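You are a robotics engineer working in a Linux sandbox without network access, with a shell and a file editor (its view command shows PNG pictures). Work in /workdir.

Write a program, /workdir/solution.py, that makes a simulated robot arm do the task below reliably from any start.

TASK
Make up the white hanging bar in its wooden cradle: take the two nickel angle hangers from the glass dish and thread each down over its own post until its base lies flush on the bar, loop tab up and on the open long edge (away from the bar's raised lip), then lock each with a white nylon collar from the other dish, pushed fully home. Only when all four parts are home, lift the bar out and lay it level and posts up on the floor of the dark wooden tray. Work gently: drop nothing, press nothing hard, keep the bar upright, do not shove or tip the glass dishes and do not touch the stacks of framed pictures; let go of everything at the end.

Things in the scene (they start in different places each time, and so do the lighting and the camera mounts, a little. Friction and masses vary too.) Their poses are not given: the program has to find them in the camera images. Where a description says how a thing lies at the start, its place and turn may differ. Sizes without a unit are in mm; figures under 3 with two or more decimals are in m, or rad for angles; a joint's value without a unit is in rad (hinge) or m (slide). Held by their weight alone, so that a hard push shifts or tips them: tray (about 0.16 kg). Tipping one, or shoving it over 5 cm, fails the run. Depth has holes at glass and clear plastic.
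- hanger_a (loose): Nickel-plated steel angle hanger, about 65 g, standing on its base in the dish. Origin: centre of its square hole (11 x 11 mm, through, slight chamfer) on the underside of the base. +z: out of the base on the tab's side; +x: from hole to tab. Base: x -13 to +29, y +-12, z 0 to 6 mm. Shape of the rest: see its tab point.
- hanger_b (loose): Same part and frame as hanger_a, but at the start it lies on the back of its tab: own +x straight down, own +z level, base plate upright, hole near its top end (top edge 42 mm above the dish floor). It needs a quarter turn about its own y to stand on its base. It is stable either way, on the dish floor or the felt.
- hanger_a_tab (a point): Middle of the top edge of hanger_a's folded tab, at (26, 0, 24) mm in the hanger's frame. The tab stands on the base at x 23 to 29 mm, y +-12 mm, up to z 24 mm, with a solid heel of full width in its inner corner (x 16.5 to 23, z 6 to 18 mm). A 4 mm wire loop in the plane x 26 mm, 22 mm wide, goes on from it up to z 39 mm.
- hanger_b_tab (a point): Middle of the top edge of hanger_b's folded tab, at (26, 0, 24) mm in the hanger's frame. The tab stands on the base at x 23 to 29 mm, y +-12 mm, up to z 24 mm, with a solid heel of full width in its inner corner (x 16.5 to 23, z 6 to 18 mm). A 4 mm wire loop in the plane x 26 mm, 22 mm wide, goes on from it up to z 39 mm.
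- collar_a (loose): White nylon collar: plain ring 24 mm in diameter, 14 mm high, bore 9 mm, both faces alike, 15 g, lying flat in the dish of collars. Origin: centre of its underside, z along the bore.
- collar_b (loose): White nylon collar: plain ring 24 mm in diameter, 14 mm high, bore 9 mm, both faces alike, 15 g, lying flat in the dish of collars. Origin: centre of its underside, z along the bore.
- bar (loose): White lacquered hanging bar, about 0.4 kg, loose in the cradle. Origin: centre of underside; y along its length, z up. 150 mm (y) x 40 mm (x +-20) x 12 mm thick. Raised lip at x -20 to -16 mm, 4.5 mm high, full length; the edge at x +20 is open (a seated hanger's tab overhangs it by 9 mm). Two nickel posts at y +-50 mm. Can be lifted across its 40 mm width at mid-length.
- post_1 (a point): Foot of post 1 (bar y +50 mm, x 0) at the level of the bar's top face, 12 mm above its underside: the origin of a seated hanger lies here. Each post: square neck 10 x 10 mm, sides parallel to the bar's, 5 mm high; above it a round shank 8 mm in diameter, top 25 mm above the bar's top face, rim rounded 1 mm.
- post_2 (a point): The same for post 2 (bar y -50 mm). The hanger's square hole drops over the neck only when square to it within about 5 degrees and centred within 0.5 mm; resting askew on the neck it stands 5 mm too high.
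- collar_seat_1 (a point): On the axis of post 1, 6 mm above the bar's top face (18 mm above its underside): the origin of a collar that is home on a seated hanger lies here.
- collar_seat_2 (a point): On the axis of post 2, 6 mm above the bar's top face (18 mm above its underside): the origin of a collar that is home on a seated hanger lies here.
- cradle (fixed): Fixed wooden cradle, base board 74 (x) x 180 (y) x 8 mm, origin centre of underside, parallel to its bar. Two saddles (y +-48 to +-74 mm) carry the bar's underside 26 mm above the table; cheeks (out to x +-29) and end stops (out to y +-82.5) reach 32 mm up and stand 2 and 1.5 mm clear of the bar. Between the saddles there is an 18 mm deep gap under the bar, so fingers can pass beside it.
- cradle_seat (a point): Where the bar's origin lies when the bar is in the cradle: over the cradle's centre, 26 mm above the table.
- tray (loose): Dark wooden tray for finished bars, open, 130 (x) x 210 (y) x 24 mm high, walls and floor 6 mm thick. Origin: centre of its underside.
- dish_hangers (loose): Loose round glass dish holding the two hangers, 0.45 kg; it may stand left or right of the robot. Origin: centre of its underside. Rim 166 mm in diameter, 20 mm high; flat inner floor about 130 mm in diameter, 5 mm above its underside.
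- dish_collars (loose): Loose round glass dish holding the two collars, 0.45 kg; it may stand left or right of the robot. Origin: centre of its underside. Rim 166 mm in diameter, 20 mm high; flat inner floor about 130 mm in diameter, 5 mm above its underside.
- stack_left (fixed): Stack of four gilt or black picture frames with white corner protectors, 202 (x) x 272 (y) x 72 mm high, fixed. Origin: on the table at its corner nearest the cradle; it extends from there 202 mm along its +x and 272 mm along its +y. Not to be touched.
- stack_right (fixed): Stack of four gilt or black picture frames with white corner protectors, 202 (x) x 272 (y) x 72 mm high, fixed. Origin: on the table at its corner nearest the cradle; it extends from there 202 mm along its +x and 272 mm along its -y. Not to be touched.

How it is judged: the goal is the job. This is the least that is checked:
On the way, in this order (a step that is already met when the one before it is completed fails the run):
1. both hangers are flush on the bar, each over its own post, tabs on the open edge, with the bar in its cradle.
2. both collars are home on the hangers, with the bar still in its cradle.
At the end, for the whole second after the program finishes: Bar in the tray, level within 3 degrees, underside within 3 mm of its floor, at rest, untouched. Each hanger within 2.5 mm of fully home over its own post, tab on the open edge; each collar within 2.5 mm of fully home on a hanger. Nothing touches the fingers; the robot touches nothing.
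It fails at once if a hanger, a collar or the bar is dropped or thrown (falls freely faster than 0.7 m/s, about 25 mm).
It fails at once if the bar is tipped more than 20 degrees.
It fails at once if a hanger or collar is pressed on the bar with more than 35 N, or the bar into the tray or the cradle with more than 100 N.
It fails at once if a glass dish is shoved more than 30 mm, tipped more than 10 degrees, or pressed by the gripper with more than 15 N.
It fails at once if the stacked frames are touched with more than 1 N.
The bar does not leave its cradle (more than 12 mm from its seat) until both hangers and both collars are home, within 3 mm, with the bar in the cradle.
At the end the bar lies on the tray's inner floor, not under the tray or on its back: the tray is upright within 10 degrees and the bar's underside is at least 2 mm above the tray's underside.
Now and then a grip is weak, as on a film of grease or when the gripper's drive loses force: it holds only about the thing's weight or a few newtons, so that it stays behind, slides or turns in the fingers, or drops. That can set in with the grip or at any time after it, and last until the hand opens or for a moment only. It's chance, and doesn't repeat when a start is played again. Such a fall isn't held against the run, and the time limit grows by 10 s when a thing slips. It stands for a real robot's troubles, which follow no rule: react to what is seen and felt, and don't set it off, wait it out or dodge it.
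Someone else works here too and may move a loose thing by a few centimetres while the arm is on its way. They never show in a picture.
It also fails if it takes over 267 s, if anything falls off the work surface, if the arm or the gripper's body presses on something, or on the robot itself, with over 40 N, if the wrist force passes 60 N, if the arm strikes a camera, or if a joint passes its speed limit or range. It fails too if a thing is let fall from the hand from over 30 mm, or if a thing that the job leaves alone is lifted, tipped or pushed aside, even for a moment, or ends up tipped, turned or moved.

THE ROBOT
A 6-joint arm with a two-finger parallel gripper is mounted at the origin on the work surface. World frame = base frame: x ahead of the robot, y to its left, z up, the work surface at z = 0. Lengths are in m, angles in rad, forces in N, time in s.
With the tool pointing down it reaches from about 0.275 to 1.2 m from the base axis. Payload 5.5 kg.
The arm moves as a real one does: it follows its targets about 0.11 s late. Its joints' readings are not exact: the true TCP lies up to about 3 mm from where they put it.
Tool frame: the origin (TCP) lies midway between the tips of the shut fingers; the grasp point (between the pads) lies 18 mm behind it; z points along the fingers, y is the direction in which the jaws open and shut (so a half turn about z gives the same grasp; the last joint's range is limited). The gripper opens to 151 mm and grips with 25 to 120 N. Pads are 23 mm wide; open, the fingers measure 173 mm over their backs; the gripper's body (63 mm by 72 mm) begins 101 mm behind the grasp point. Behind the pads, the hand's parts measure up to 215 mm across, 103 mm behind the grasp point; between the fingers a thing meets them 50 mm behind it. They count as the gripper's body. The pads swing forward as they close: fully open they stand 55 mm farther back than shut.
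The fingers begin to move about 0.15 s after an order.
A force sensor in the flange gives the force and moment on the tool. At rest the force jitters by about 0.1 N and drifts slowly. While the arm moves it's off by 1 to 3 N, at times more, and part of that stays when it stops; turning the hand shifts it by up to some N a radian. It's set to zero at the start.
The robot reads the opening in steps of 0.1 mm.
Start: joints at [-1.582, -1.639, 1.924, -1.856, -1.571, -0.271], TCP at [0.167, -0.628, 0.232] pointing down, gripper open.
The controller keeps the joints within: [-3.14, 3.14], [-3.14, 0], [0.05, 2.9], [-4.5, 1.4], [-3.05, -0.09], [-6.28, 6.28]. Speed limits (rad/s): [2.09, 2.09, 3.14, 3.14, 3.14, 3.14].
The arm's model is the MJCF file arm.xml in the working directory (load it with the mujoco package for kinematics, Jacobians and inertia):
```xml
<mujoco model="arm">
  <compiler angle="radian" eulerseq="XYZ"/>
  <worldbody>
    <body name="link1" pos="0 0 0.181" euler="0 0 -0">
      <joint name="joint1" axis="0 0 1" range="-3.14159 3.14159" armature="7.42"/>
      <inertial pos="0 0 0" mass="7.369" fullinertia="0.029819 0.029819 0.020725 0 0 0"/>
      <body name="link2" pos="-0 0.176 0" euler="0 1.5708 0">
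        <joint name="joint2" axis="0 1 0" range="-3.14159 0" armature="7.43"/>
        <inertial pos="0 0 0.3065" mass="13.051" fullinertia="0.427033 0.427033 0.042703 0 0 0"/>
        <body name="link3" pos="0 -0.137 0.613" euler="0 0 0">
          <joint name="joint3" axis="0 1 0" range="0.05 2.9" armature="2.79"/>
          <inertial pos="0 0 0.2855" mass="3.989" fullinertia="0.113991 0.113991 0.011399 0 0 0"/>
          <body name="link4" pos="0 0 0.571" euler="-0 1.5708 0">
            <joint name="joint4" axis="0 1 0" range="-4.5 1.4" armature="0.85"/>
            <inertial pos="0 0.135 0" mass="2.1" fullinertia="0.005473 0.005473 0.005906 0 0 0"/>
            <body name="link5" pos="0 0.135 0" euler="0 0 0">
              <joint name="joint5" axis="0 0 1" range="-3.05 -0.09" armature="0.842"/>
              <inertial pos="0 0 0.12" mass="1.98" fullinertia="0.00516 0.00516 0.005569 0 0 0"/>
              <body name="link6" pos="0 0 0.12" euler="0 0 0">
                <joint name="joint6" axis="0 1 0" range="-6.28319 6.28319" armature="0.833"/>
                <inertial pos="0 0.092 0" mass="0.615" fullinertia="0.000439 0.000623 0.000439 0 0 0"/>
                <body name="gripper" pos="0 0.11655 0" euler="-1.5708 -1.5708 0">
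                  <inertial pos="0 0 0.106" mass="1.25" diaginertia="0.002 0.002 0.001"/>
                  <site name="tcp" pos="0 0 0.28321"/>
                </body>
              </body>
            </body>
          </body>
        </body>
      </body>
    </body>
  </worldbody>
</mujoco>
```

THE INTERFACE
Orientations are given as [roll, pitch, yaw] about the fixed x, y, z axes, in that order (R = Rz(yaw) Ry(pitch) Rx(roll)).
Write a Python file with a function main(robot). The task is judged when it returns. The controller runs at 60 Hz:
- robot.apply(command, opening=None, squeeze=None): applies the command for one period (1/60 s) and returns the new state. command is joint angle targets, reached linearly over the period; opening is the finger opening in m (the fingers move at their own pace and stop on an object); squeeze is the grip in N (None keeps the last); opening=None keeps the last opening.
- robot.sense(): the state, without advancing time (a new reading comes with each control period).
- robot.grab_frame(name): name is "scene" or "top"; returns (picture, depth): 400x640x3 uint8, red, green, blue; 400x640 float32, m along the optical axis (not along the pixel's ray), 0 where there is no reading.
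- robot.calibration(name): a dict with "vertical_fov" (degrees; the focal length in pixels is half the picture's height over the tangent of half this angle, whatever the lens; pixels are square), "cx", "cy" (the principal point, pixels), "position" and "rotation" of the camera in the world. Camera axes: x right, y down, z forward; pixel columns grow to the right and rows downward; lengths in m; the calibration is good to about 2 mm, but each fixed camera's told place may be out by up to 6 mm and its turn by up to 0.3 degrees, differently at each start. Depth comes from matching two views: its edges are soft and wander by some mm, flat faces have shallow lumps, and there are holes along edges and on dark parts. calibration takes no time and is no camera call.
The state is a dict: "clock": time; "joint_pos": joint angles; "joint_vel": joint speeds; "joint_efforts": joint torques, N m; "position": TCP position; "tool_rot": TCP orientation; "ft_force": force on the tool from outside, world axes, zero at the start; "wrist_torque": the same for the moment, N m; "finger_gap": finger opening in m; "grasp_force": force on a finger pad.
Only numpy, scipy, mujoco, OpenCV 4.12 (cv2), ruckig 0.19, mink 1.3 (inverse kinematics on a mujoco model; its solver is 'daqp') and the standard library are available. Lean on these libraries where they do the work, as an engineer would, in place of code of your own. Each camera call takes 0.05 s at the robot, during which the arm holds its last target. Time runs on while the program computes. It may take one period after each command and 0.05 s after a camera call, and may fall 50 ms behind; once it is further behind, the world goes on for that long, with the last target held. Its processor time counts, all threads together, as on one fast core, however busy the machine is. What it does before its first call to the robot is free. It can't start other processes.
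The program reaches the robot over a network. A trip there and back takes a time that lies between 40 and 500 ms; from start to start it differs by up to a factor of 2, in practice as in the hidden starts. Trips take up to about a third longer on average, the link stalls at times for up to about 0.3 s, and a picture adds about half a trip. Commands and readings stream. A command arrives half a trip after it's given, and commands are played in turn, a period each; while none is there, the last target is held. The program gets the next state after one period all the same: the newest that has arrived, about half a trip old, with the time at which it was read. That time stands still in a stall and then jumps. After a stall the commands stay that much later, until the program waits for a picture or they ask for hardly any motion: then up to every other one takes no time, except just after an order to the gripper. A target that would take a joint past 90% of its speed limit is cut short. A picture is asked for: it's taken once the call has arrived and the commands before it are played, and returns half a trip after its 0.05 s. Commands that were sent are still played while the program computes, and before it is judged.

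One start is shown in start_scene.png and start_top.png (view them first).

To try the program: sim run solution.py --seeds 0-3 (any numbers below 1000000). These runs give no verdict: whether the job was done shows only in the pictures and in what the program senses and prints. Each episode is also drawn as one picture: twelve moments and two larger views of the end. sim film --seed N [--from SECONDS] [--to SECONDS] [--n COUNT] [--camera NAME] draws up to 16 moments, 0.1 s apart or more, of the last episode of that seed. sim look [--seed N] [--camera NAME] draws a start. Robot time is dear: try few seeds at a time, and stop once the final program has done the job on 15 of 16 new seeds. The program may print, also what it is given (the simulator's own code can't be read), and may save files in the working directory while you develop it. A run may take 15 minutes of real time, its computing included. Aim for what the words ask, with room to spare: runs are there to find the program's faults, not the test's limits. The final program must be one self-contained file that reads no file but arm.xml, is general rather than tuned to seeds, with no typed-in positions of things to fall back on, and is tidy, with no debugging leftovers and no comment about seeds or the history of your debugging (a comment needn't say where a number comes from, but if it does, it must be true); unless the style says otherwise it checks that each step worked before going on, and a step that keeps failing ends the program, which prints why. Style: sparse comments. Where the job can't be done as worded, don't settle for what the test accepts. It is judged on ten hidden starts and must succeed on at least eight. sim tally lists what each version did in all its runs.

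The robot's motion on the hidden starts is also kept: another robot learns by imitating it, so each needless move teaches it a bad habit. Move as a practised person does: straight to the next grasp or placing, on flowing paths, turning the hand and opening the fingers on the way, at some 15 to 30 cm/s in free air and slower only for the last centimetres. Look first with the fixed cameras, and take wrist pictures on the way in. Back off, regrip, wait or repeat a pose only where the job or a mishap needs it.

View /workdir/start_scene.png

View /workdir/start_top.png

```bash
cd /workdir; ls -la; cat arm.xml | head -5; sim --help; sim run --help; sim film --help; sim look --help; nproc; python -V
```

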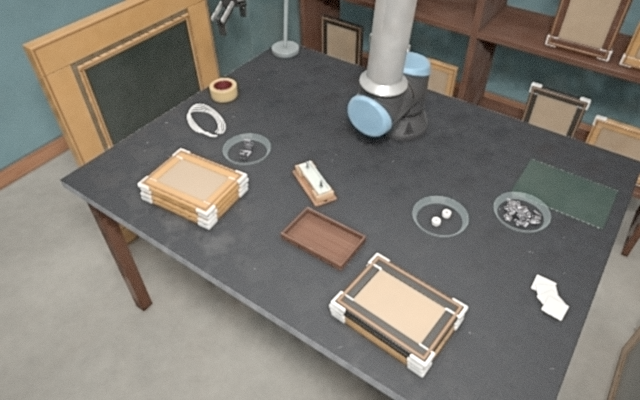

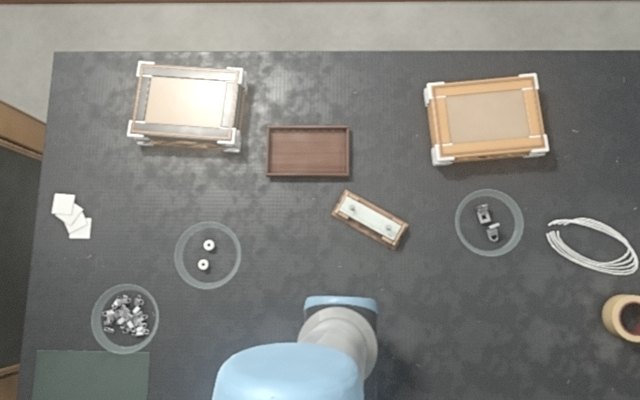

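```text
total 708
drwxr-xr-x  3 agent agent   4096 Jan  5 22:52 .
drwxr-xr-x 23 root  root    4096 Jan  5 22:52 ..
-rw-r--r--  1 agent agent   1917 Jan  1  1970 arm.xml
drwxr-xr-x  2 agent agent   4096 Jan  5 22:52 pics
-rw-r--r--  1 agent agent 382119 Jan  1  1970 start_scene.png
-rw-r--r--  1 agent agent 323155 Jan  1  1970 start_top.png
<mujoco model="arm">
  <compiler angle="radian" eulerseq="XYZ"/>
  <worldbody>
    <body name="link1" pos="0 0 0.181" euler="0 0 -0">
      <joint name="joint1" axis="0 0 1" range="-3.14159 3.14159" armature="7.42"/>
usage: sim [-h] {run,look,film,tally} ...

positional arguments:
  {run,look,film,tally}

options:
  -h, --help            show this help message and exit
usage: sim run [-h] [--seeds SEEDS] [--film] program

positional arguments:
  program

options:
  -h, --help     show this help message and exit
  --seeds SEEDS
  --film
usage: sim film [-h] [--seed SEED] [--from START] [--to STOP] [--n N]
                [--camera CAMERA]

options:
  -h, --help       show this help message and exit
  --seed SEED
  --from START
  --to STOP
  --n N
  --camera CAMERA
usage: sim look [-h] [--seed SEED] [--camera CAMERA]

options:
  -h, --help       show this help message and exit
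  --seed SEED
  --camera CAMERA
4
Python 3.13.15
```

```bash
cd /workdir; mkdir -p data; cat > grab.py <<'E'
import numpy as np, pickle, os, time
def main(robot):
    d={'s':robot.sense()}
    for n in ('top','scene'):
        d[n+'_cal']=robot.calibration(n)
        d[n]=[]
        for i in range(4):
            d[n].append(robot.grab_frame(n)); print(n,robot.sense()['clock'])
    print(d['s'],d['top_cal'],d['scene_cal'])
    pickle.dump(d,open('data/g_%.6f.pkl'%d['top_cal']['position'][0],'wb'))
E
time sim run grab.py --seeds 0-1; ls data pics; sim look --seed 2; sim tally
```

```text
seed 0: ran (2.34 s)
  peaks (forces smoothed over 0.04 s; joint_speed as a share of its limit): {'wrist_N': 0.04, 'joint_speed': 0.0}
  printed:
    top 0.1
    top 0.225
    top 0.35
    top 0.4917
    scene 0.6167
    scene 0.7167
    scene 0.8833
    scene 1.0167
    {'clock': 0.0, 'joint_pos': array([-1.58200154, -1.63870065,  1.92420274, -1.85629937, -1.57079874,
           -0.27100406]), 'joint_vel': array([ 4.95788970e-04,  9.47600743e-06, -4.29106593e-04, -9.31911319e-04,
            4.31542992e-04, -4.81832128e-04]), 'joint_efforts': array([ 3.99166068e-02, -4.03816958e+01, -4.71452237e+01, -4.56740785e+00,
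            3.43266239e-03,  1.95260347e-02]), 'position': array([ 0.16697051, -0.62820348,  0.23200937]), 'tool_rot': array([ 3.14159008e+00, -2.69444296e-07, -1.31099748e+00]), 'ft_force': array([0., 0., 0.]), 'wrist_torque': array([-4.26050118e-05, -5.99466128e-04,  3.62623295e-04]), 'grasp_force': 0.0, 'finger_gap': 0.150792} {'vertical_fov': 45.48429522173928, 'cx': 325.97037135647713, 'cy': 197.65445923598404, 'position': array([0.28886546, 0.00724679, 1.1788435 ]), 'rotation': array([-2.94976274e+00, -1.69615122e-03, -1.57808616e+00])} {'vertical_fov': 43.531141148322675, 'cx': 325.720130290114, 'cy': 194.73434126642, 'position': array([1.36715564, 0.63707617, 1.10780205]), 'rotation': array([-2.34961628, -0.00794376,  2.19020022])}
seed 1: ran (2.42 s)
  peaks (forces smoothed over 0.04 s; joint_speed as a share of its limit): {'wrist_N': 0.04, 'joint_speed': 0.0}
  printed:
    top 0.1083
    top 0.2417
    top 0.4
    top 0.5417
    scene 0.6833
    scene 0.8167
    scene 0.95
    scene 1.0917
    {'clock': 0.0, 'joint_pos': array([-1.58199967, -1.63869894,  1.92420014, -1.85630123, -1.57079821,
           -0.27099912]), 'joint_vel': array([ 1.89573167e-05,  3.45609068e-04, -3.27406621e-04, -6.73629804e-04,
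            1.75841664e-03,  1.19819916e-04]), 'joint_efforts': array([ 5.04519538e-02, -4.04454030e+01, -4.71211784e+01, -4.56019294e+00,
            5.71184459e-02,  4.53347534e-02]), 'position': array([ 0.16697187, -0.62820546,  0.23201026]), 'tool_rot': array([ 3.14158985e+00, -3.06550716e-06, -1.31100055e+00]), 'ft_force': array([0., 0., 0.]), 'wrist_torque': array([0.00694815, 0.00463184, 0.00261814]), 'grasp_force': 0.0, 'finger_gap': 0.150792} {'vertical_fov': 45.48429522173928, 'cx': 325.97037135647713, 'cy': 197.65445923598404, 'position': array([0.27135944, 0.01781933, 1.1999029 ]), 'rotation': array([-2.94176084,  0.00924529, -1.61271223])} {'vertical_fov': 43.531141148322675, 'cx': 325.720130290114, 'cy': 194.73434126642, 'position': array([1.36994907, 0.6156624 , 1.06942748]), 'rotation': array([-2.3435784 , -0.00648147,  2.16707874])}
2 run
data:
g_0.271359.pkl
g_0.288865.pkl

pics:
picture: /workdir/pics/look_1.png
version 1, grab.py: 2 runs, on seeds 0-1; peak wrist force 0 N, highest fall 0 mm, largest shift of a thing to be left alone 0 mm
The program as it stands hasn't run.

real	0m4.395s
user	0m0.027s
sys	0m0.000s
```

```bash
cd /workdir; ls data pics; cat > v1.py <<'E'
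import pickle,glob,numpy as np,cv2
d=pickle.load(open('data/g_0.288865.pkl','rb'))
im=np.mean([f[0] for f in d['top']],0).astype(np.uint8)[:,:,::-1]
print(np.std([f[0].astype(float) for f in d['top']],0).mean())
D=np.array([f[1] for f in d['top']]); print(np.median(D.std(0)))
from scipy.spatial.transform import Rotation as R
out=[]
for n in('top','scene'):
    c=d[n+'_cal'];f=200/np.tan(np.radians(c['vertical_fov']/2))
    v,u=np.mgrid[:400,:640];z=d[n][0][1]
    P=np.stack([(u-c['cx'])/f*z,(v-c['cy'])/f*z,z],-1)@R.from_euler('xyz',c['rotation']).as_matrix().T+c['position']
    h=cv2.applyColorMap(np.clip((P[...,2]+.02)/.08*255,0,255).astype(np.uint8),cv2.COLORMAP_TURBO);h[z==0]=0
    out.append(np.hstack([d[n][0][0][:,:,::-1],h]))
cv2.imwrite('a.png',np.vstack(out))
cv2.imwrite('b.png',cv2.resize(im[170:270,320:540],None,fx=7,fy=7,interpolation=cv2.INTER_CUBIC))
E
python v1.py
```

View /workdir/a.png

View /workdir/b.png

View /workdir/pics/look_1.png

```text
data:
g_0.271359.pkl
g_0.288865.pkl

pics:
look_1.png
1.3943797369206734
0.0020877721
```

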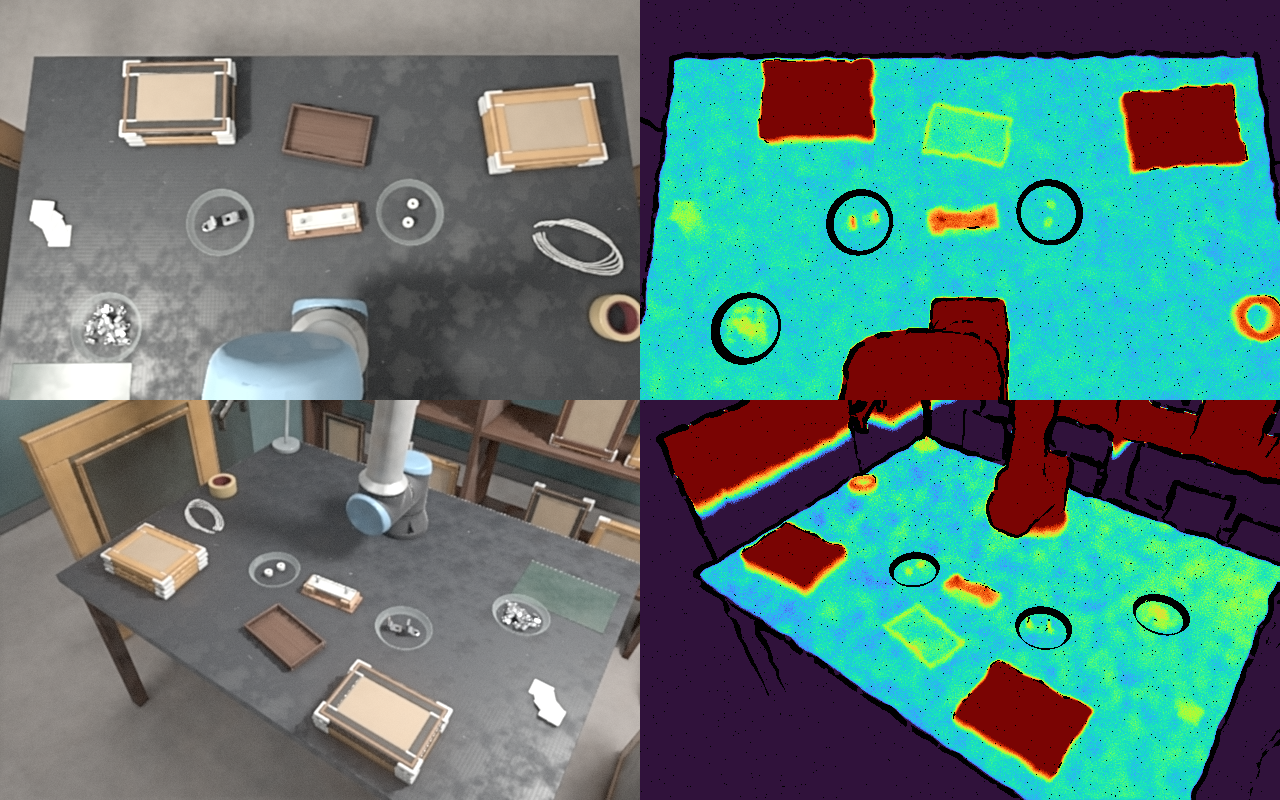

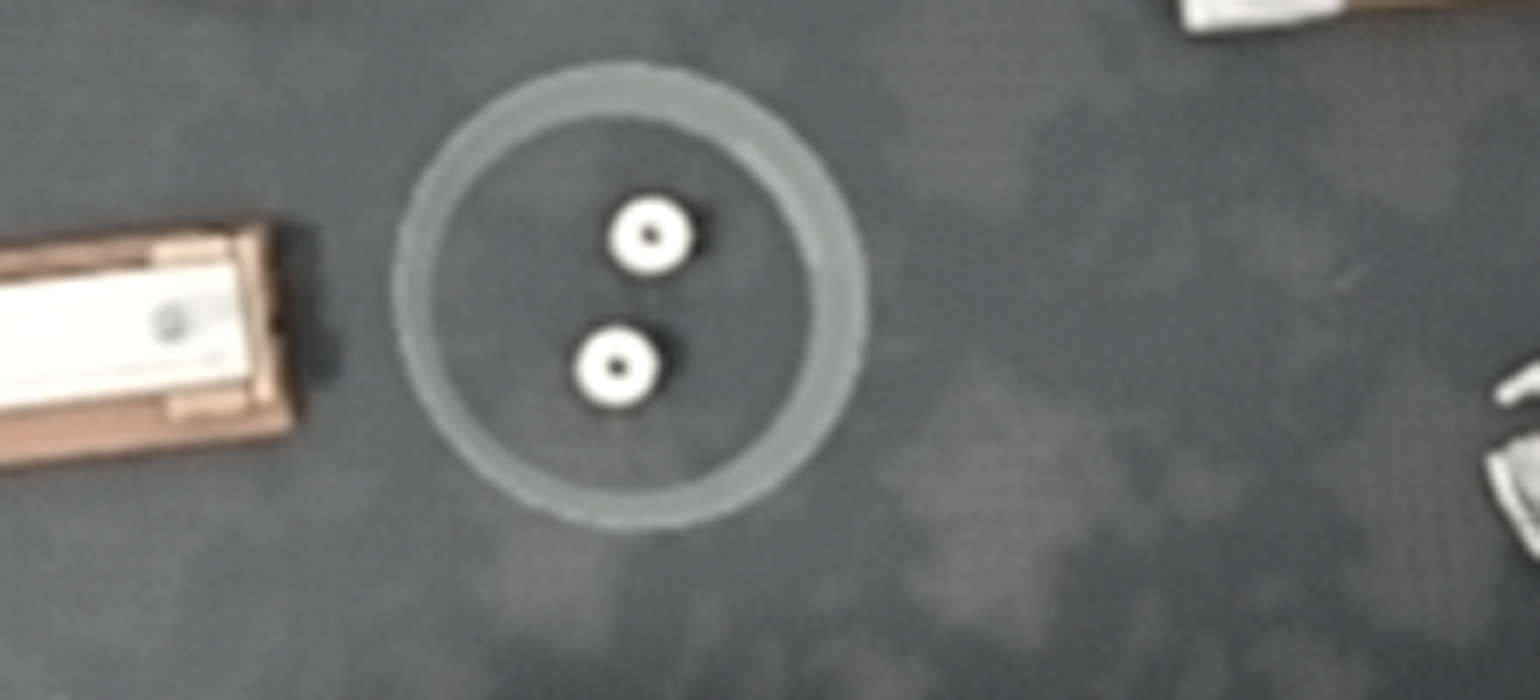

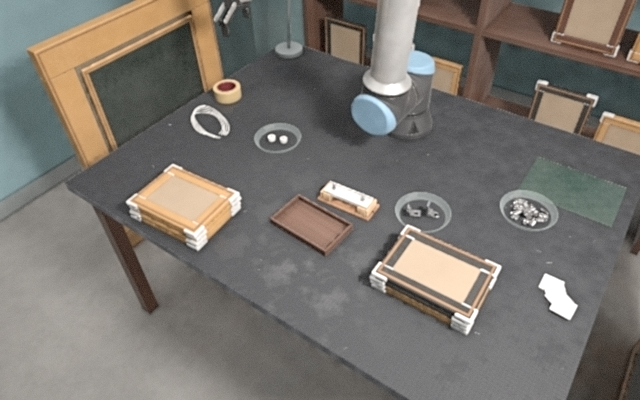

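```bash
cd /workdir; mv data/g_0.288865.pkl data/s00.pkl; mv data/g_0.271359.pkl data/s01.pkl; cat > grab.py <<'E'
import pickle
def main(robot):
    d={}
    for n in ('top','scene'):
        d[n+'_cal']=robot.calibration(n)
        d[n]=[robot.grab_frame(n) for i in range(3)]
    print(robot.sense()['clock'])
    pickle.dump(d,open('data/g.pkl','wb'))
E
for s in 2 3 4 5 6 7 8 9 10 11 12 13 14 15; do sim run grab.py --seeds $s | sed -n 4p; mv data/g.pkl data/s$(printf %02d $s).pkl; done
cat > v2.py <<'E'
import pickle,glob,numpy as np,cv2
ims=[pickle.load(open(f,'rb'))['top'][0][0][:,:,::-1] for f in sorted(glob.glob('data/s*.pkl'))]
ims=[cv2.resize(i,(480,300),interpolation=cv2.INTER_AREA) for i in ims]
cv2.imwrite('a.png',np.vstack([np.hstack(ims[i:i+4]) for i in range(0,16,4)]))
E
python v2.py
```

View /workdir/a.png

```text
    0.8083
    0.6917
    0.825
    0.8417
    0.725
    0.6667
    0.95
    0.675
    0.875
    0.95
    0.825
    0.7417
    0.8583
    0.8167
```

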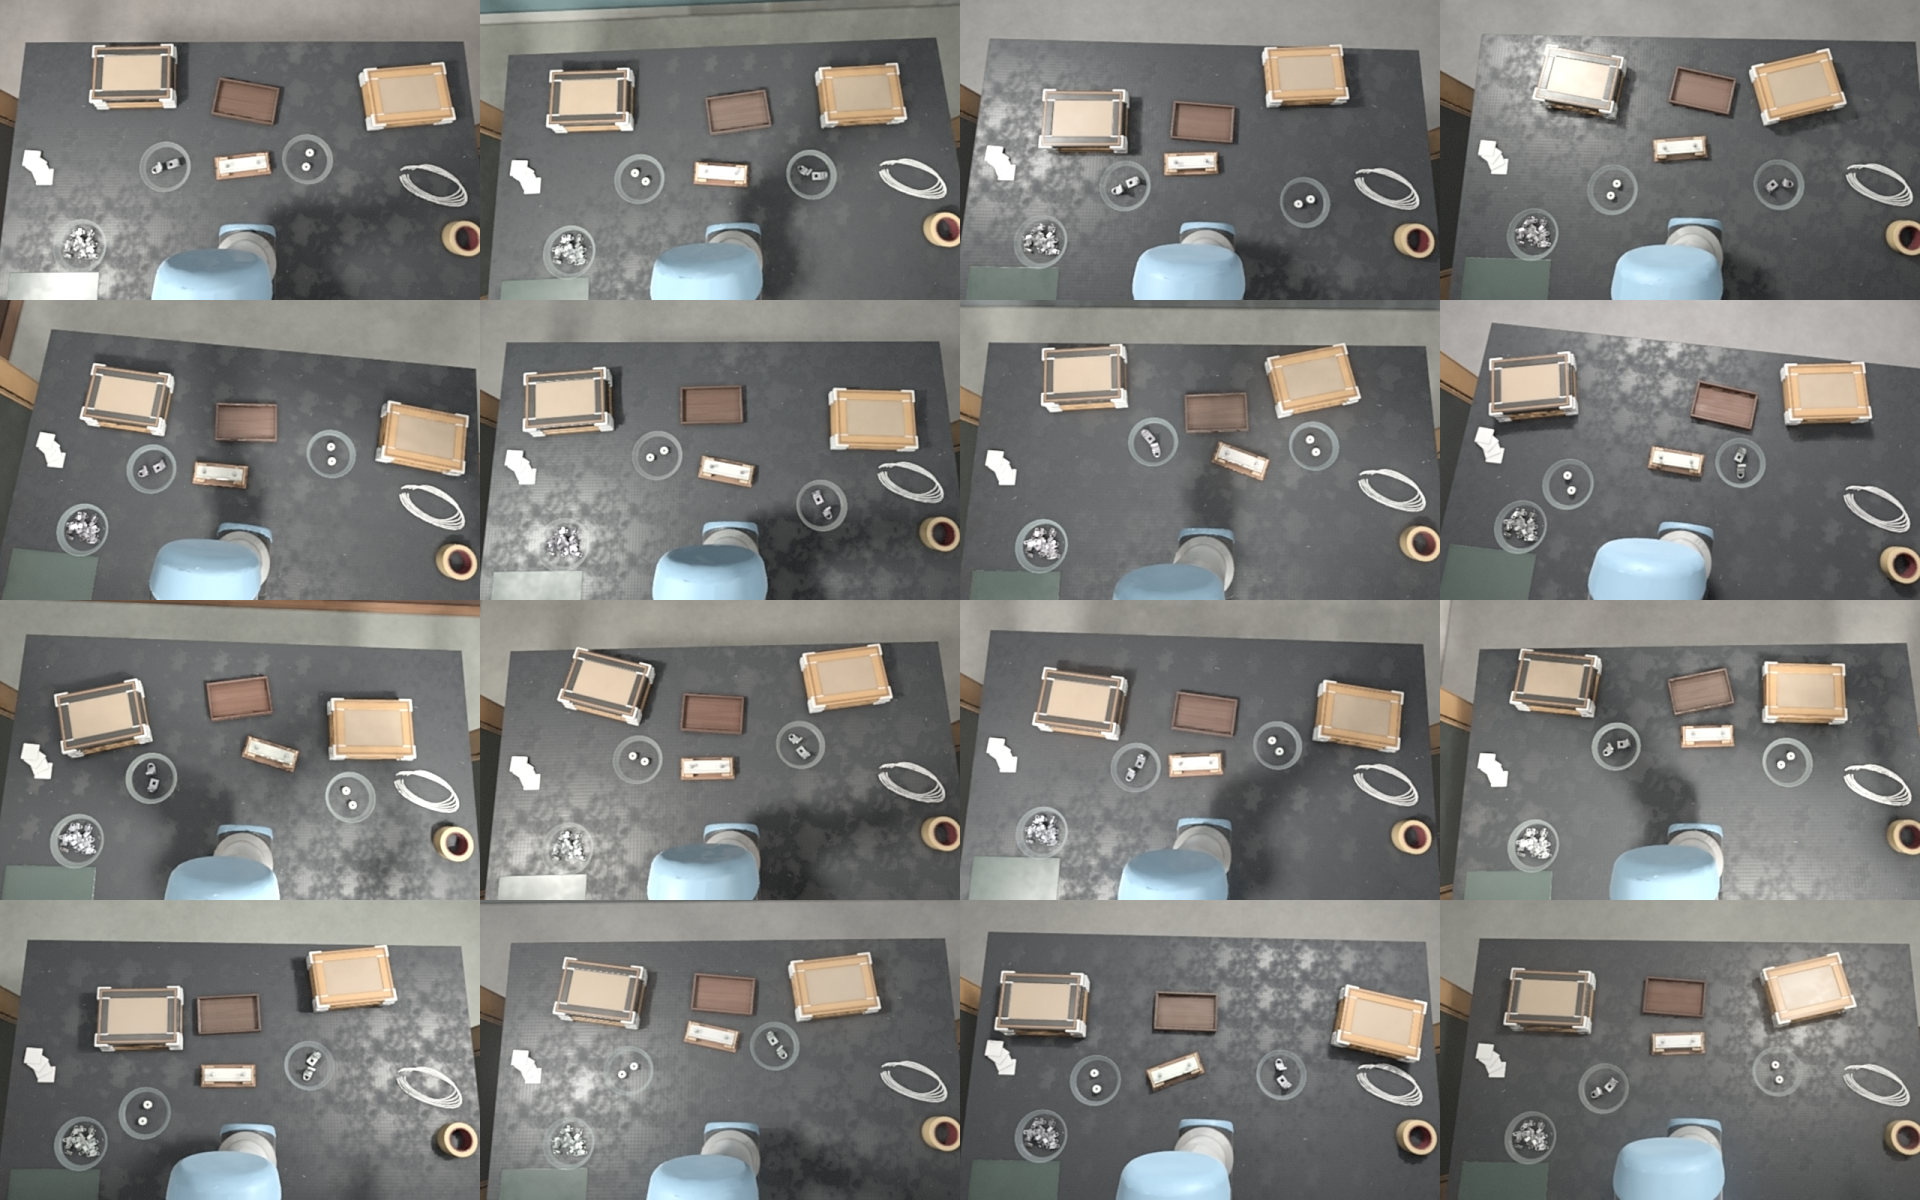

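```bash
cd /workdir; cat > dv.py <<'E'
import pickle,glob,numpy as np,cv2
from scipy.spatial.transform import Rotation as R
class Cam:
    def __init__(s,c,fr):
        s.f=200/np.tan(np.radians(c['vertical_fov']/2));s.c=np.array([c['cx'],c['cy']]);s.R=R.from_euler('xyz',c['rotation']).as_matrix();s.p=c['position']
        s.im=np.mean([f[0] for f in fr],0).astype(np.float32)
        D=np.array([f[1] for f in fr]);n=(D>0).sum(0);s.z=D.sum(0)/np.maximum(n,1);s.hole=(1-n/len(D)).astype(np.float32)
        v,u=np.mgrid[:400,:640];z=s.z
        s.P=np.stack([(u-s.c[0])/s.f*z,(v-s.c[1])/s.f*z,z],-1)@s.R.T+s.p
        s.h=np.where(n>0,s.P[...,2],0).astype(np.float32)
    def proj(s,P):
        q=(np.asarray(P)-s.p)@s.R;return q[...,:2]/q[...,2:]*s.f+s.c
    def ortho(s,img,z):
        x,y=np.meshgrid(np.arange(0.1,1,.002),np.arange(-.7,.7,.002),indexing='ij')
        uv=s.proj(np.stack([x,y,x*0+z],-1)).astype(np.float32);return cv2.remap(img,uv[...,0],uv[...,1],cv2.INTER_LINEAR)
def load(i):
    d=pickle.load(open('data/s%02d.pkl'%i,'rb'));return [Cam(d[n+'_cal'],d[n]) for n in('top','scene')]
def crop(c,P,w,h,k,img=None):
    u=c.proj(P);im=c.im if img is None else img
    return cv2.resize(cv2.getRectSubPix(im,(w,h),(round(u[0])+.5,round(u[1])+.5)),None,fx=k,fy=k,interpolation=cv2.INTER_CUBIC)
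if __name__=='__main__':
  H=[];B=[]
  for i in range(16):
    t,s=load(i)
    o=t.ortho(t.hole,.012);r=np.hypot(*np.mgrid[-50:51,-50:51])*2
    K=((r>66)&(r<82)).astype(np.float32)
    m=cv2.matchTemplate(o,K,cv2.TM_CCOEFF_NORMED);ds=[]
    for j in range(3):
        a,b=np.unravel_index(m.argmax(),m.shape);p=np.array([.1+(a+50)*.002,-.7+(b+50)*.002,.015]);
        if p[0]>.33 or p[1]<.4: ds.append(p)
        print(i,p.round(3),m.max().round(2),end=' | ');cv2.circle(m,(int(b),int(a)),50,-1,-1)
    ds=ds[:2];ds.sort(key=lambda p:-crop(t,p,40,40,1,t.h).max())
    H.append(np.hstack([crop(t,ds[0],48,48,5)*1.3,crop(s,ds[0],48,48,5)*1.3]))
    m=((t.h>.028)&(t.h<.055)&(t.im.min(2)>170)&(abs(t.P[...,1])<.2)&(t.P[...,0]>.35)).astype(np.uint8)
    n,l,st,_=cv2.connectedComponentsWithStats(m);p=t.P[l==1+st[1:,4].argmax()].mean(0);print(p.round(3))
    B.append(np.hstack([crop(t,p,84,56,5),crop(s,p,72,56,5)]))
  cv2.imwrite('a.png',np.vstack([np.hstack(H[i:i+4]) for i in range(0,16,4)])[...,::-1])
  cv2.imwrite('b.png',np.vstack([np.hstack(B[i:i+2]) for i in range(0,8,2)])[...,::-1])
  cv2.imwrite('c.png',np.vstack([np.hstack(B[i:i+2]) for i in range(8,16,2)])[...,::-1])
E
python dv.py 2>&1 | grep -v WARN
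```

View /workdir/a.png

View /workdir/b.png

View /workdir/c.png

```text
0 [ 0.478 -0.202  0.015] 0.87 | 0 [0.456 0.266 0.015] 0.87 | 0 [0.206 0.526 0.015] 0.8 | [0.457 0.016 0.04 ]
1 [ 0.412 -0.264  0.015] 0.88 | 1 [0.422 0.308 0.015] 0.88 | 1 [0.2   0.53  0.015] 0.72 | [0.428 0.038 0.03 ]
2 [0.388 0.266 0.015] 0.87 | 2 [ 0.344 -0.328  0.015] 0.85 | 2 [0.206 0.524 0.015] 0.81 | [0.467 0.052 0.043]
3 [0.352 0.268 0.015] 0.89 | 3 [ 0.38  -0.282  0.015] 0.86 | 3 [0.202 0.518 0.015] 0.8 | [0.495 0.047 0.038]
4 [0.416 0.328 0.015] 0.87 | 4 [ 0.524 -0.268  0.015] 0.86 | 4 [0.2   0.522 0.015] 0.81 | [0.421 0.06  0.031]
5 [0.486 0.232 0.015] 0.89 | 5 [ 0.314 -0.306  0.015] 0.87 | 5 [0.202 0.522 0.015] 0.82 | [0.431 0.003 0.032]
6 [0.54  0.176 0.015] 0.87 | 6 [ 0.532 -0.362  0.015] 0.83 | 6 [0.2   0.518 0.015] 0.76 | [ 0.478 -0.121  0.039]
7 [ 0.484 -0.158  0.015] 0.88 | 7 [0.35  0.394 0.015] 0.82 | 7 [0.2   0.518 0.015] 0.73 | [0.465 0.054 0.037]
8 [0.406 0.302 0.015] 0.87 | 8 [ 0.36  -0.354  0.015] 0.84 | 8 [0.202 0.52  0.015] 0.81 | [ 0.499 -0.086  0.041]
9 [0.494 0.306 0.015] 0.86 | 9 [ 0.53  -0.244  0.015] 0.85 | 9 [0.208 0.526 0.015] 0.81 | [0.459 0.077 0.036]
10 [0.422 0.23  0.015] 0.89 | 10 [ 0.51  -0.244  0.015] 0.87 | 10 [0.202 0.522 0.015] 0.8 | [0.438 0.032 0.039]
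11 [0.52  0.262 0.015] 0.86 | 11 [ 0.46  -0.318  0.015] 0.85 | 11 [0.2   0.52  0.015] 0.6 | [ 0.554 -0.051  0.037]
12 [ 0.456 -0.206  0.015] 0.88 | 12 [0.298 0.33  0.015] 0.87 | 12 [0.202 0.526 0.015] 0.81 | [0.421 0.062 0.035]
13 [ 0.516 -0.15   0.015] 0.87 | 13 [0.438 0.342 0.015] 0.86 | 13 [0.204 0.526 0.015] 0.81 | [0.553 0.067 0.037]
14 [ 0.41  -0.246  0.015] 0.87 | 14 [0.378 0.366 0.015] 0.86 | 14 [0.2   0.526 0.015] 0.73 | [0.416 0.105 0.04 ]
15 [0.362 0.298 0.015] 0.87 | 15 [ 0.426 -0.28   0.015] 0.86 | 15 [0.2   0.526 0.015] 0.81 | [0.519 0.053 0.038]
```

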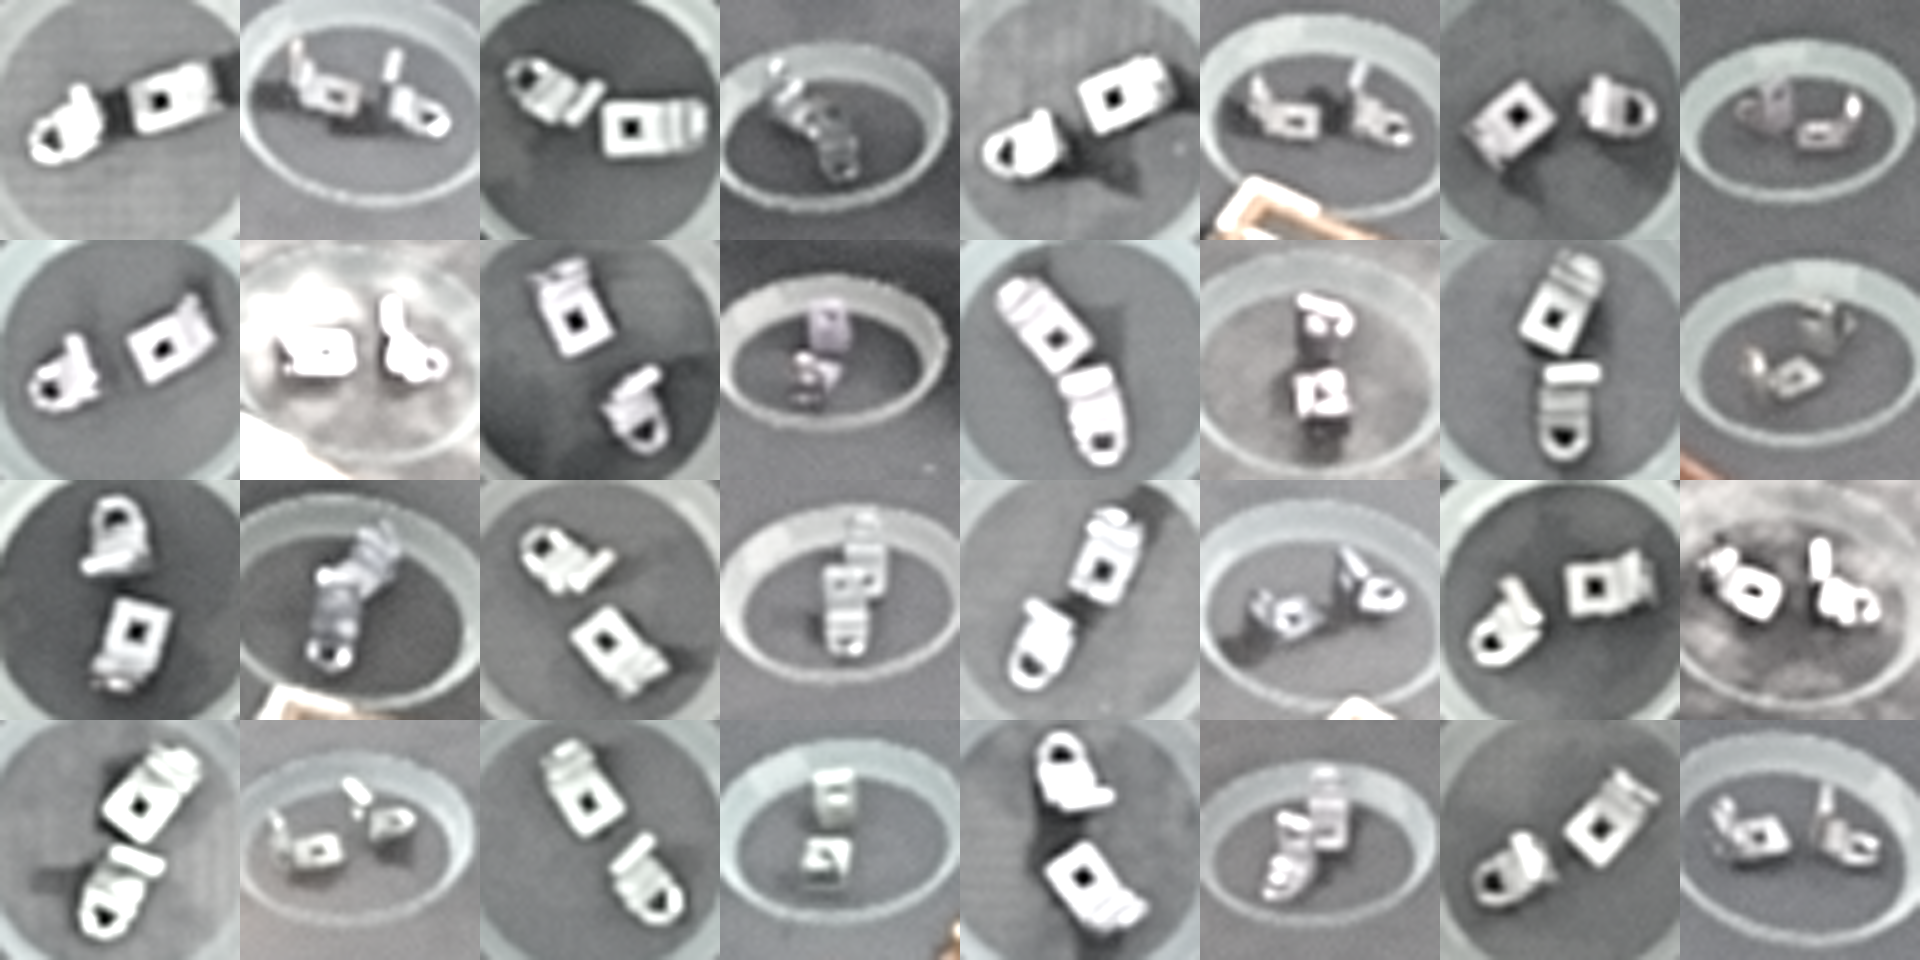

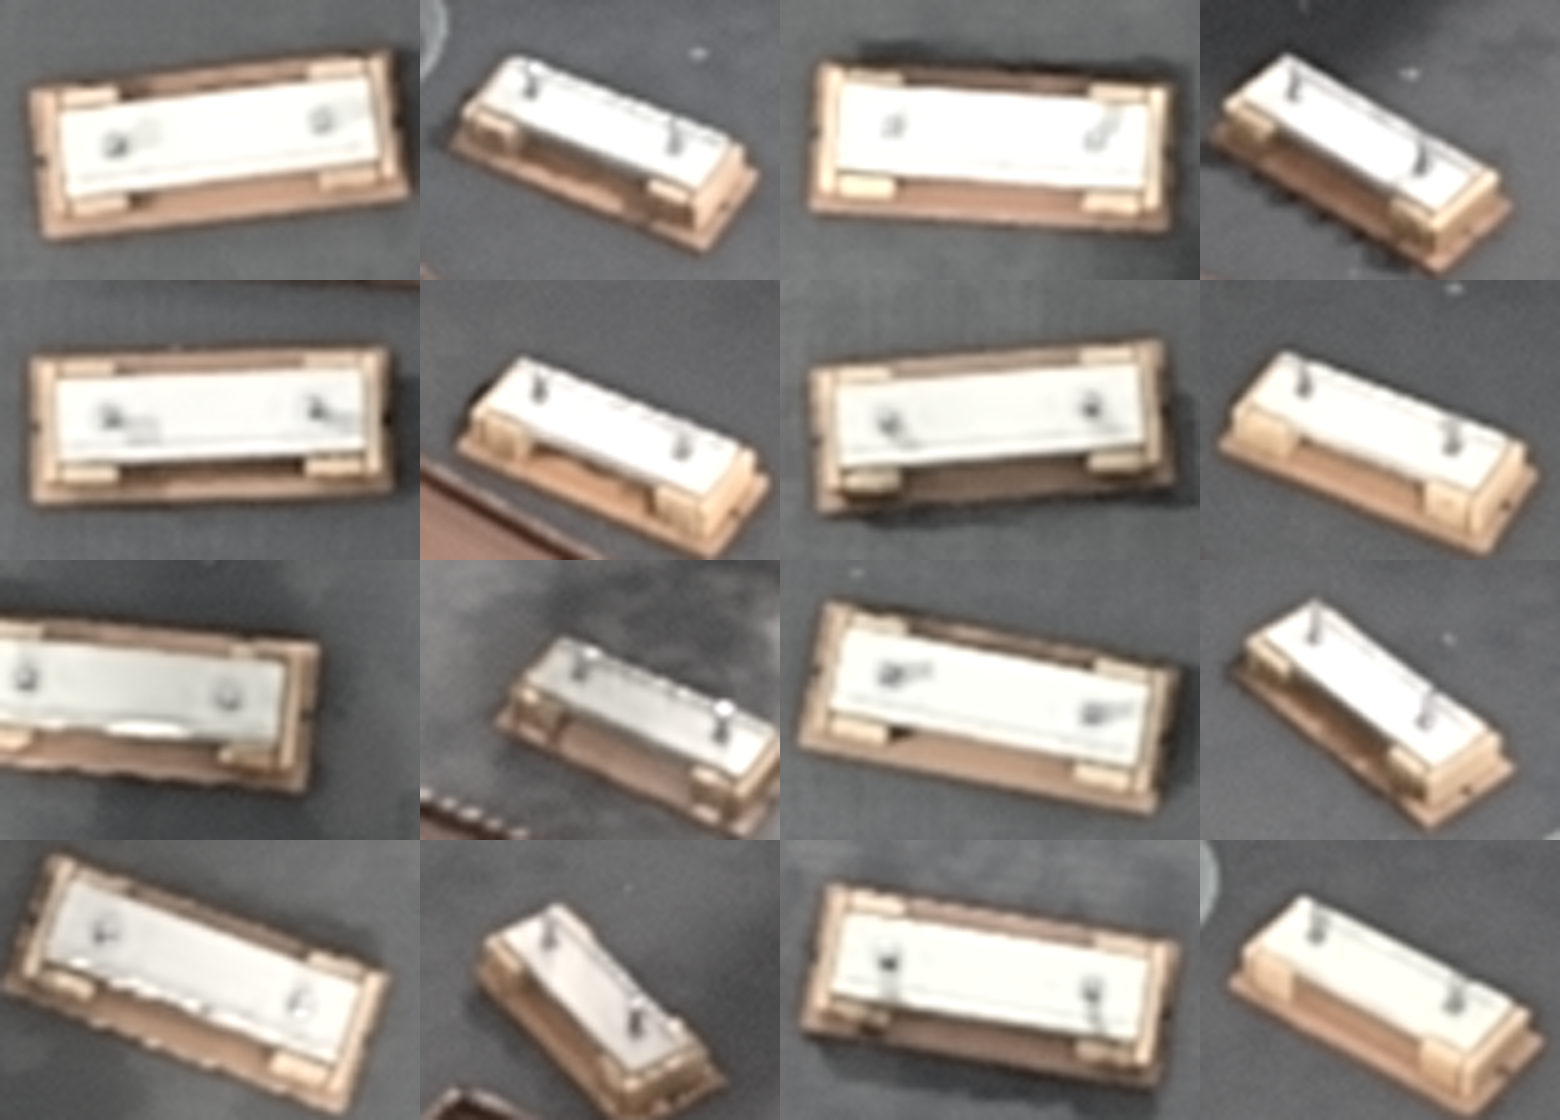

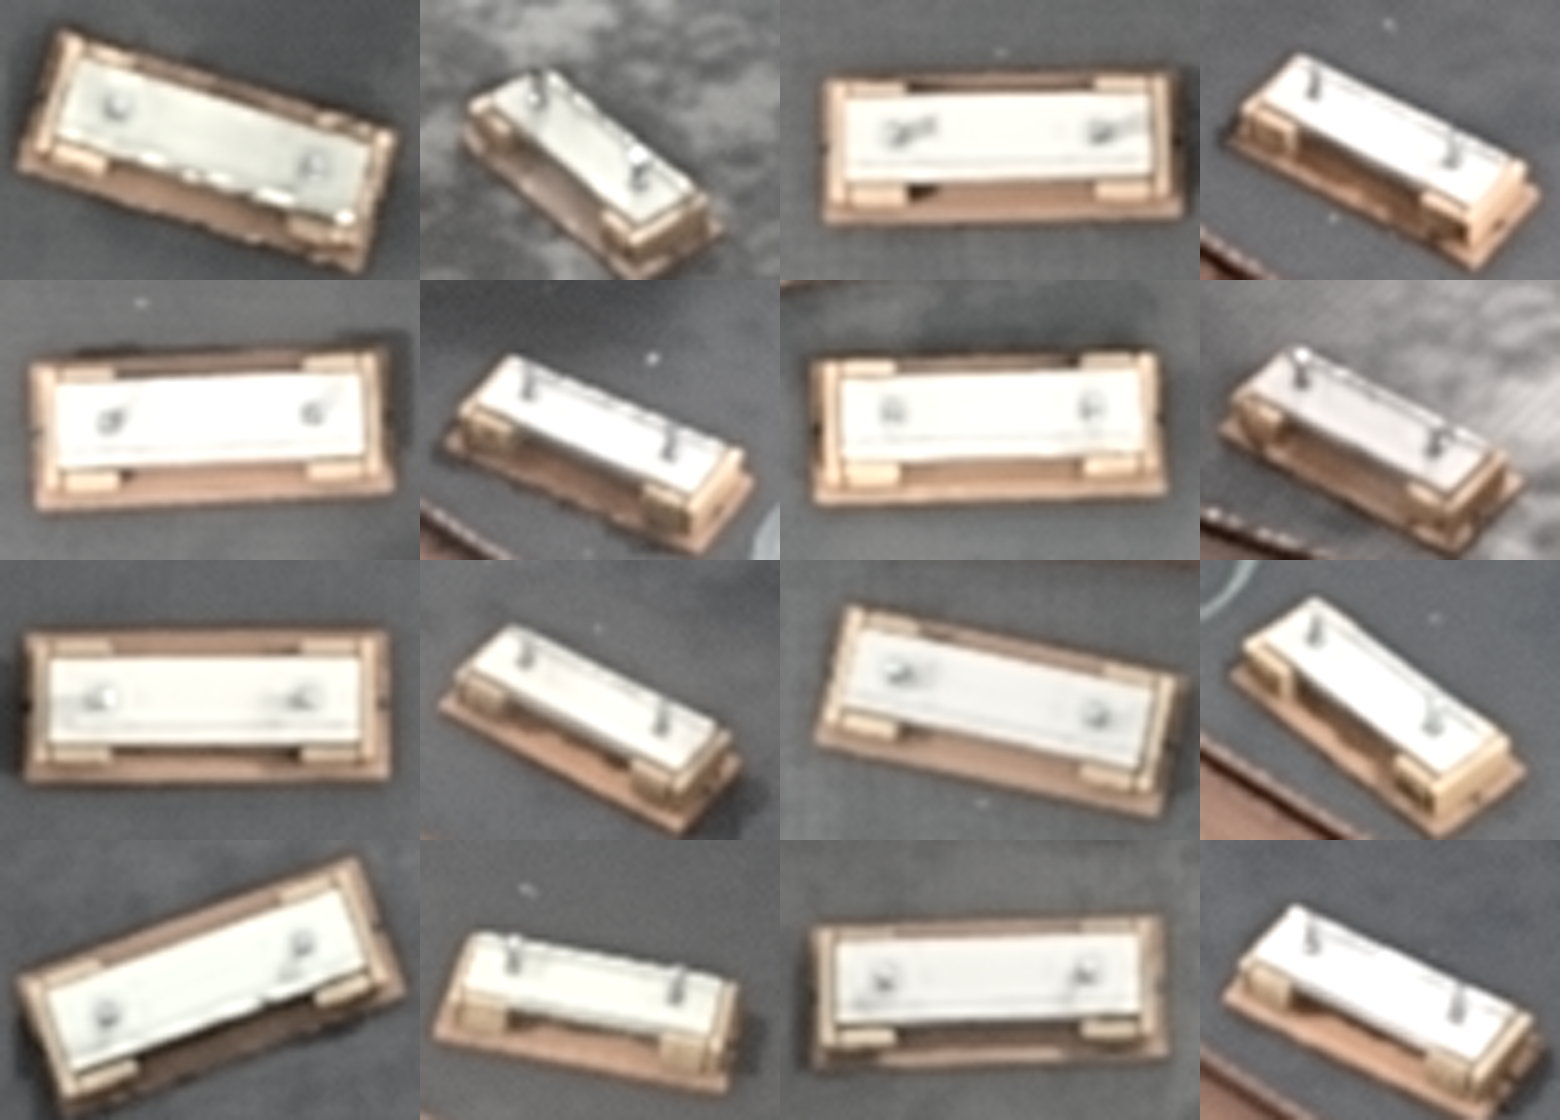

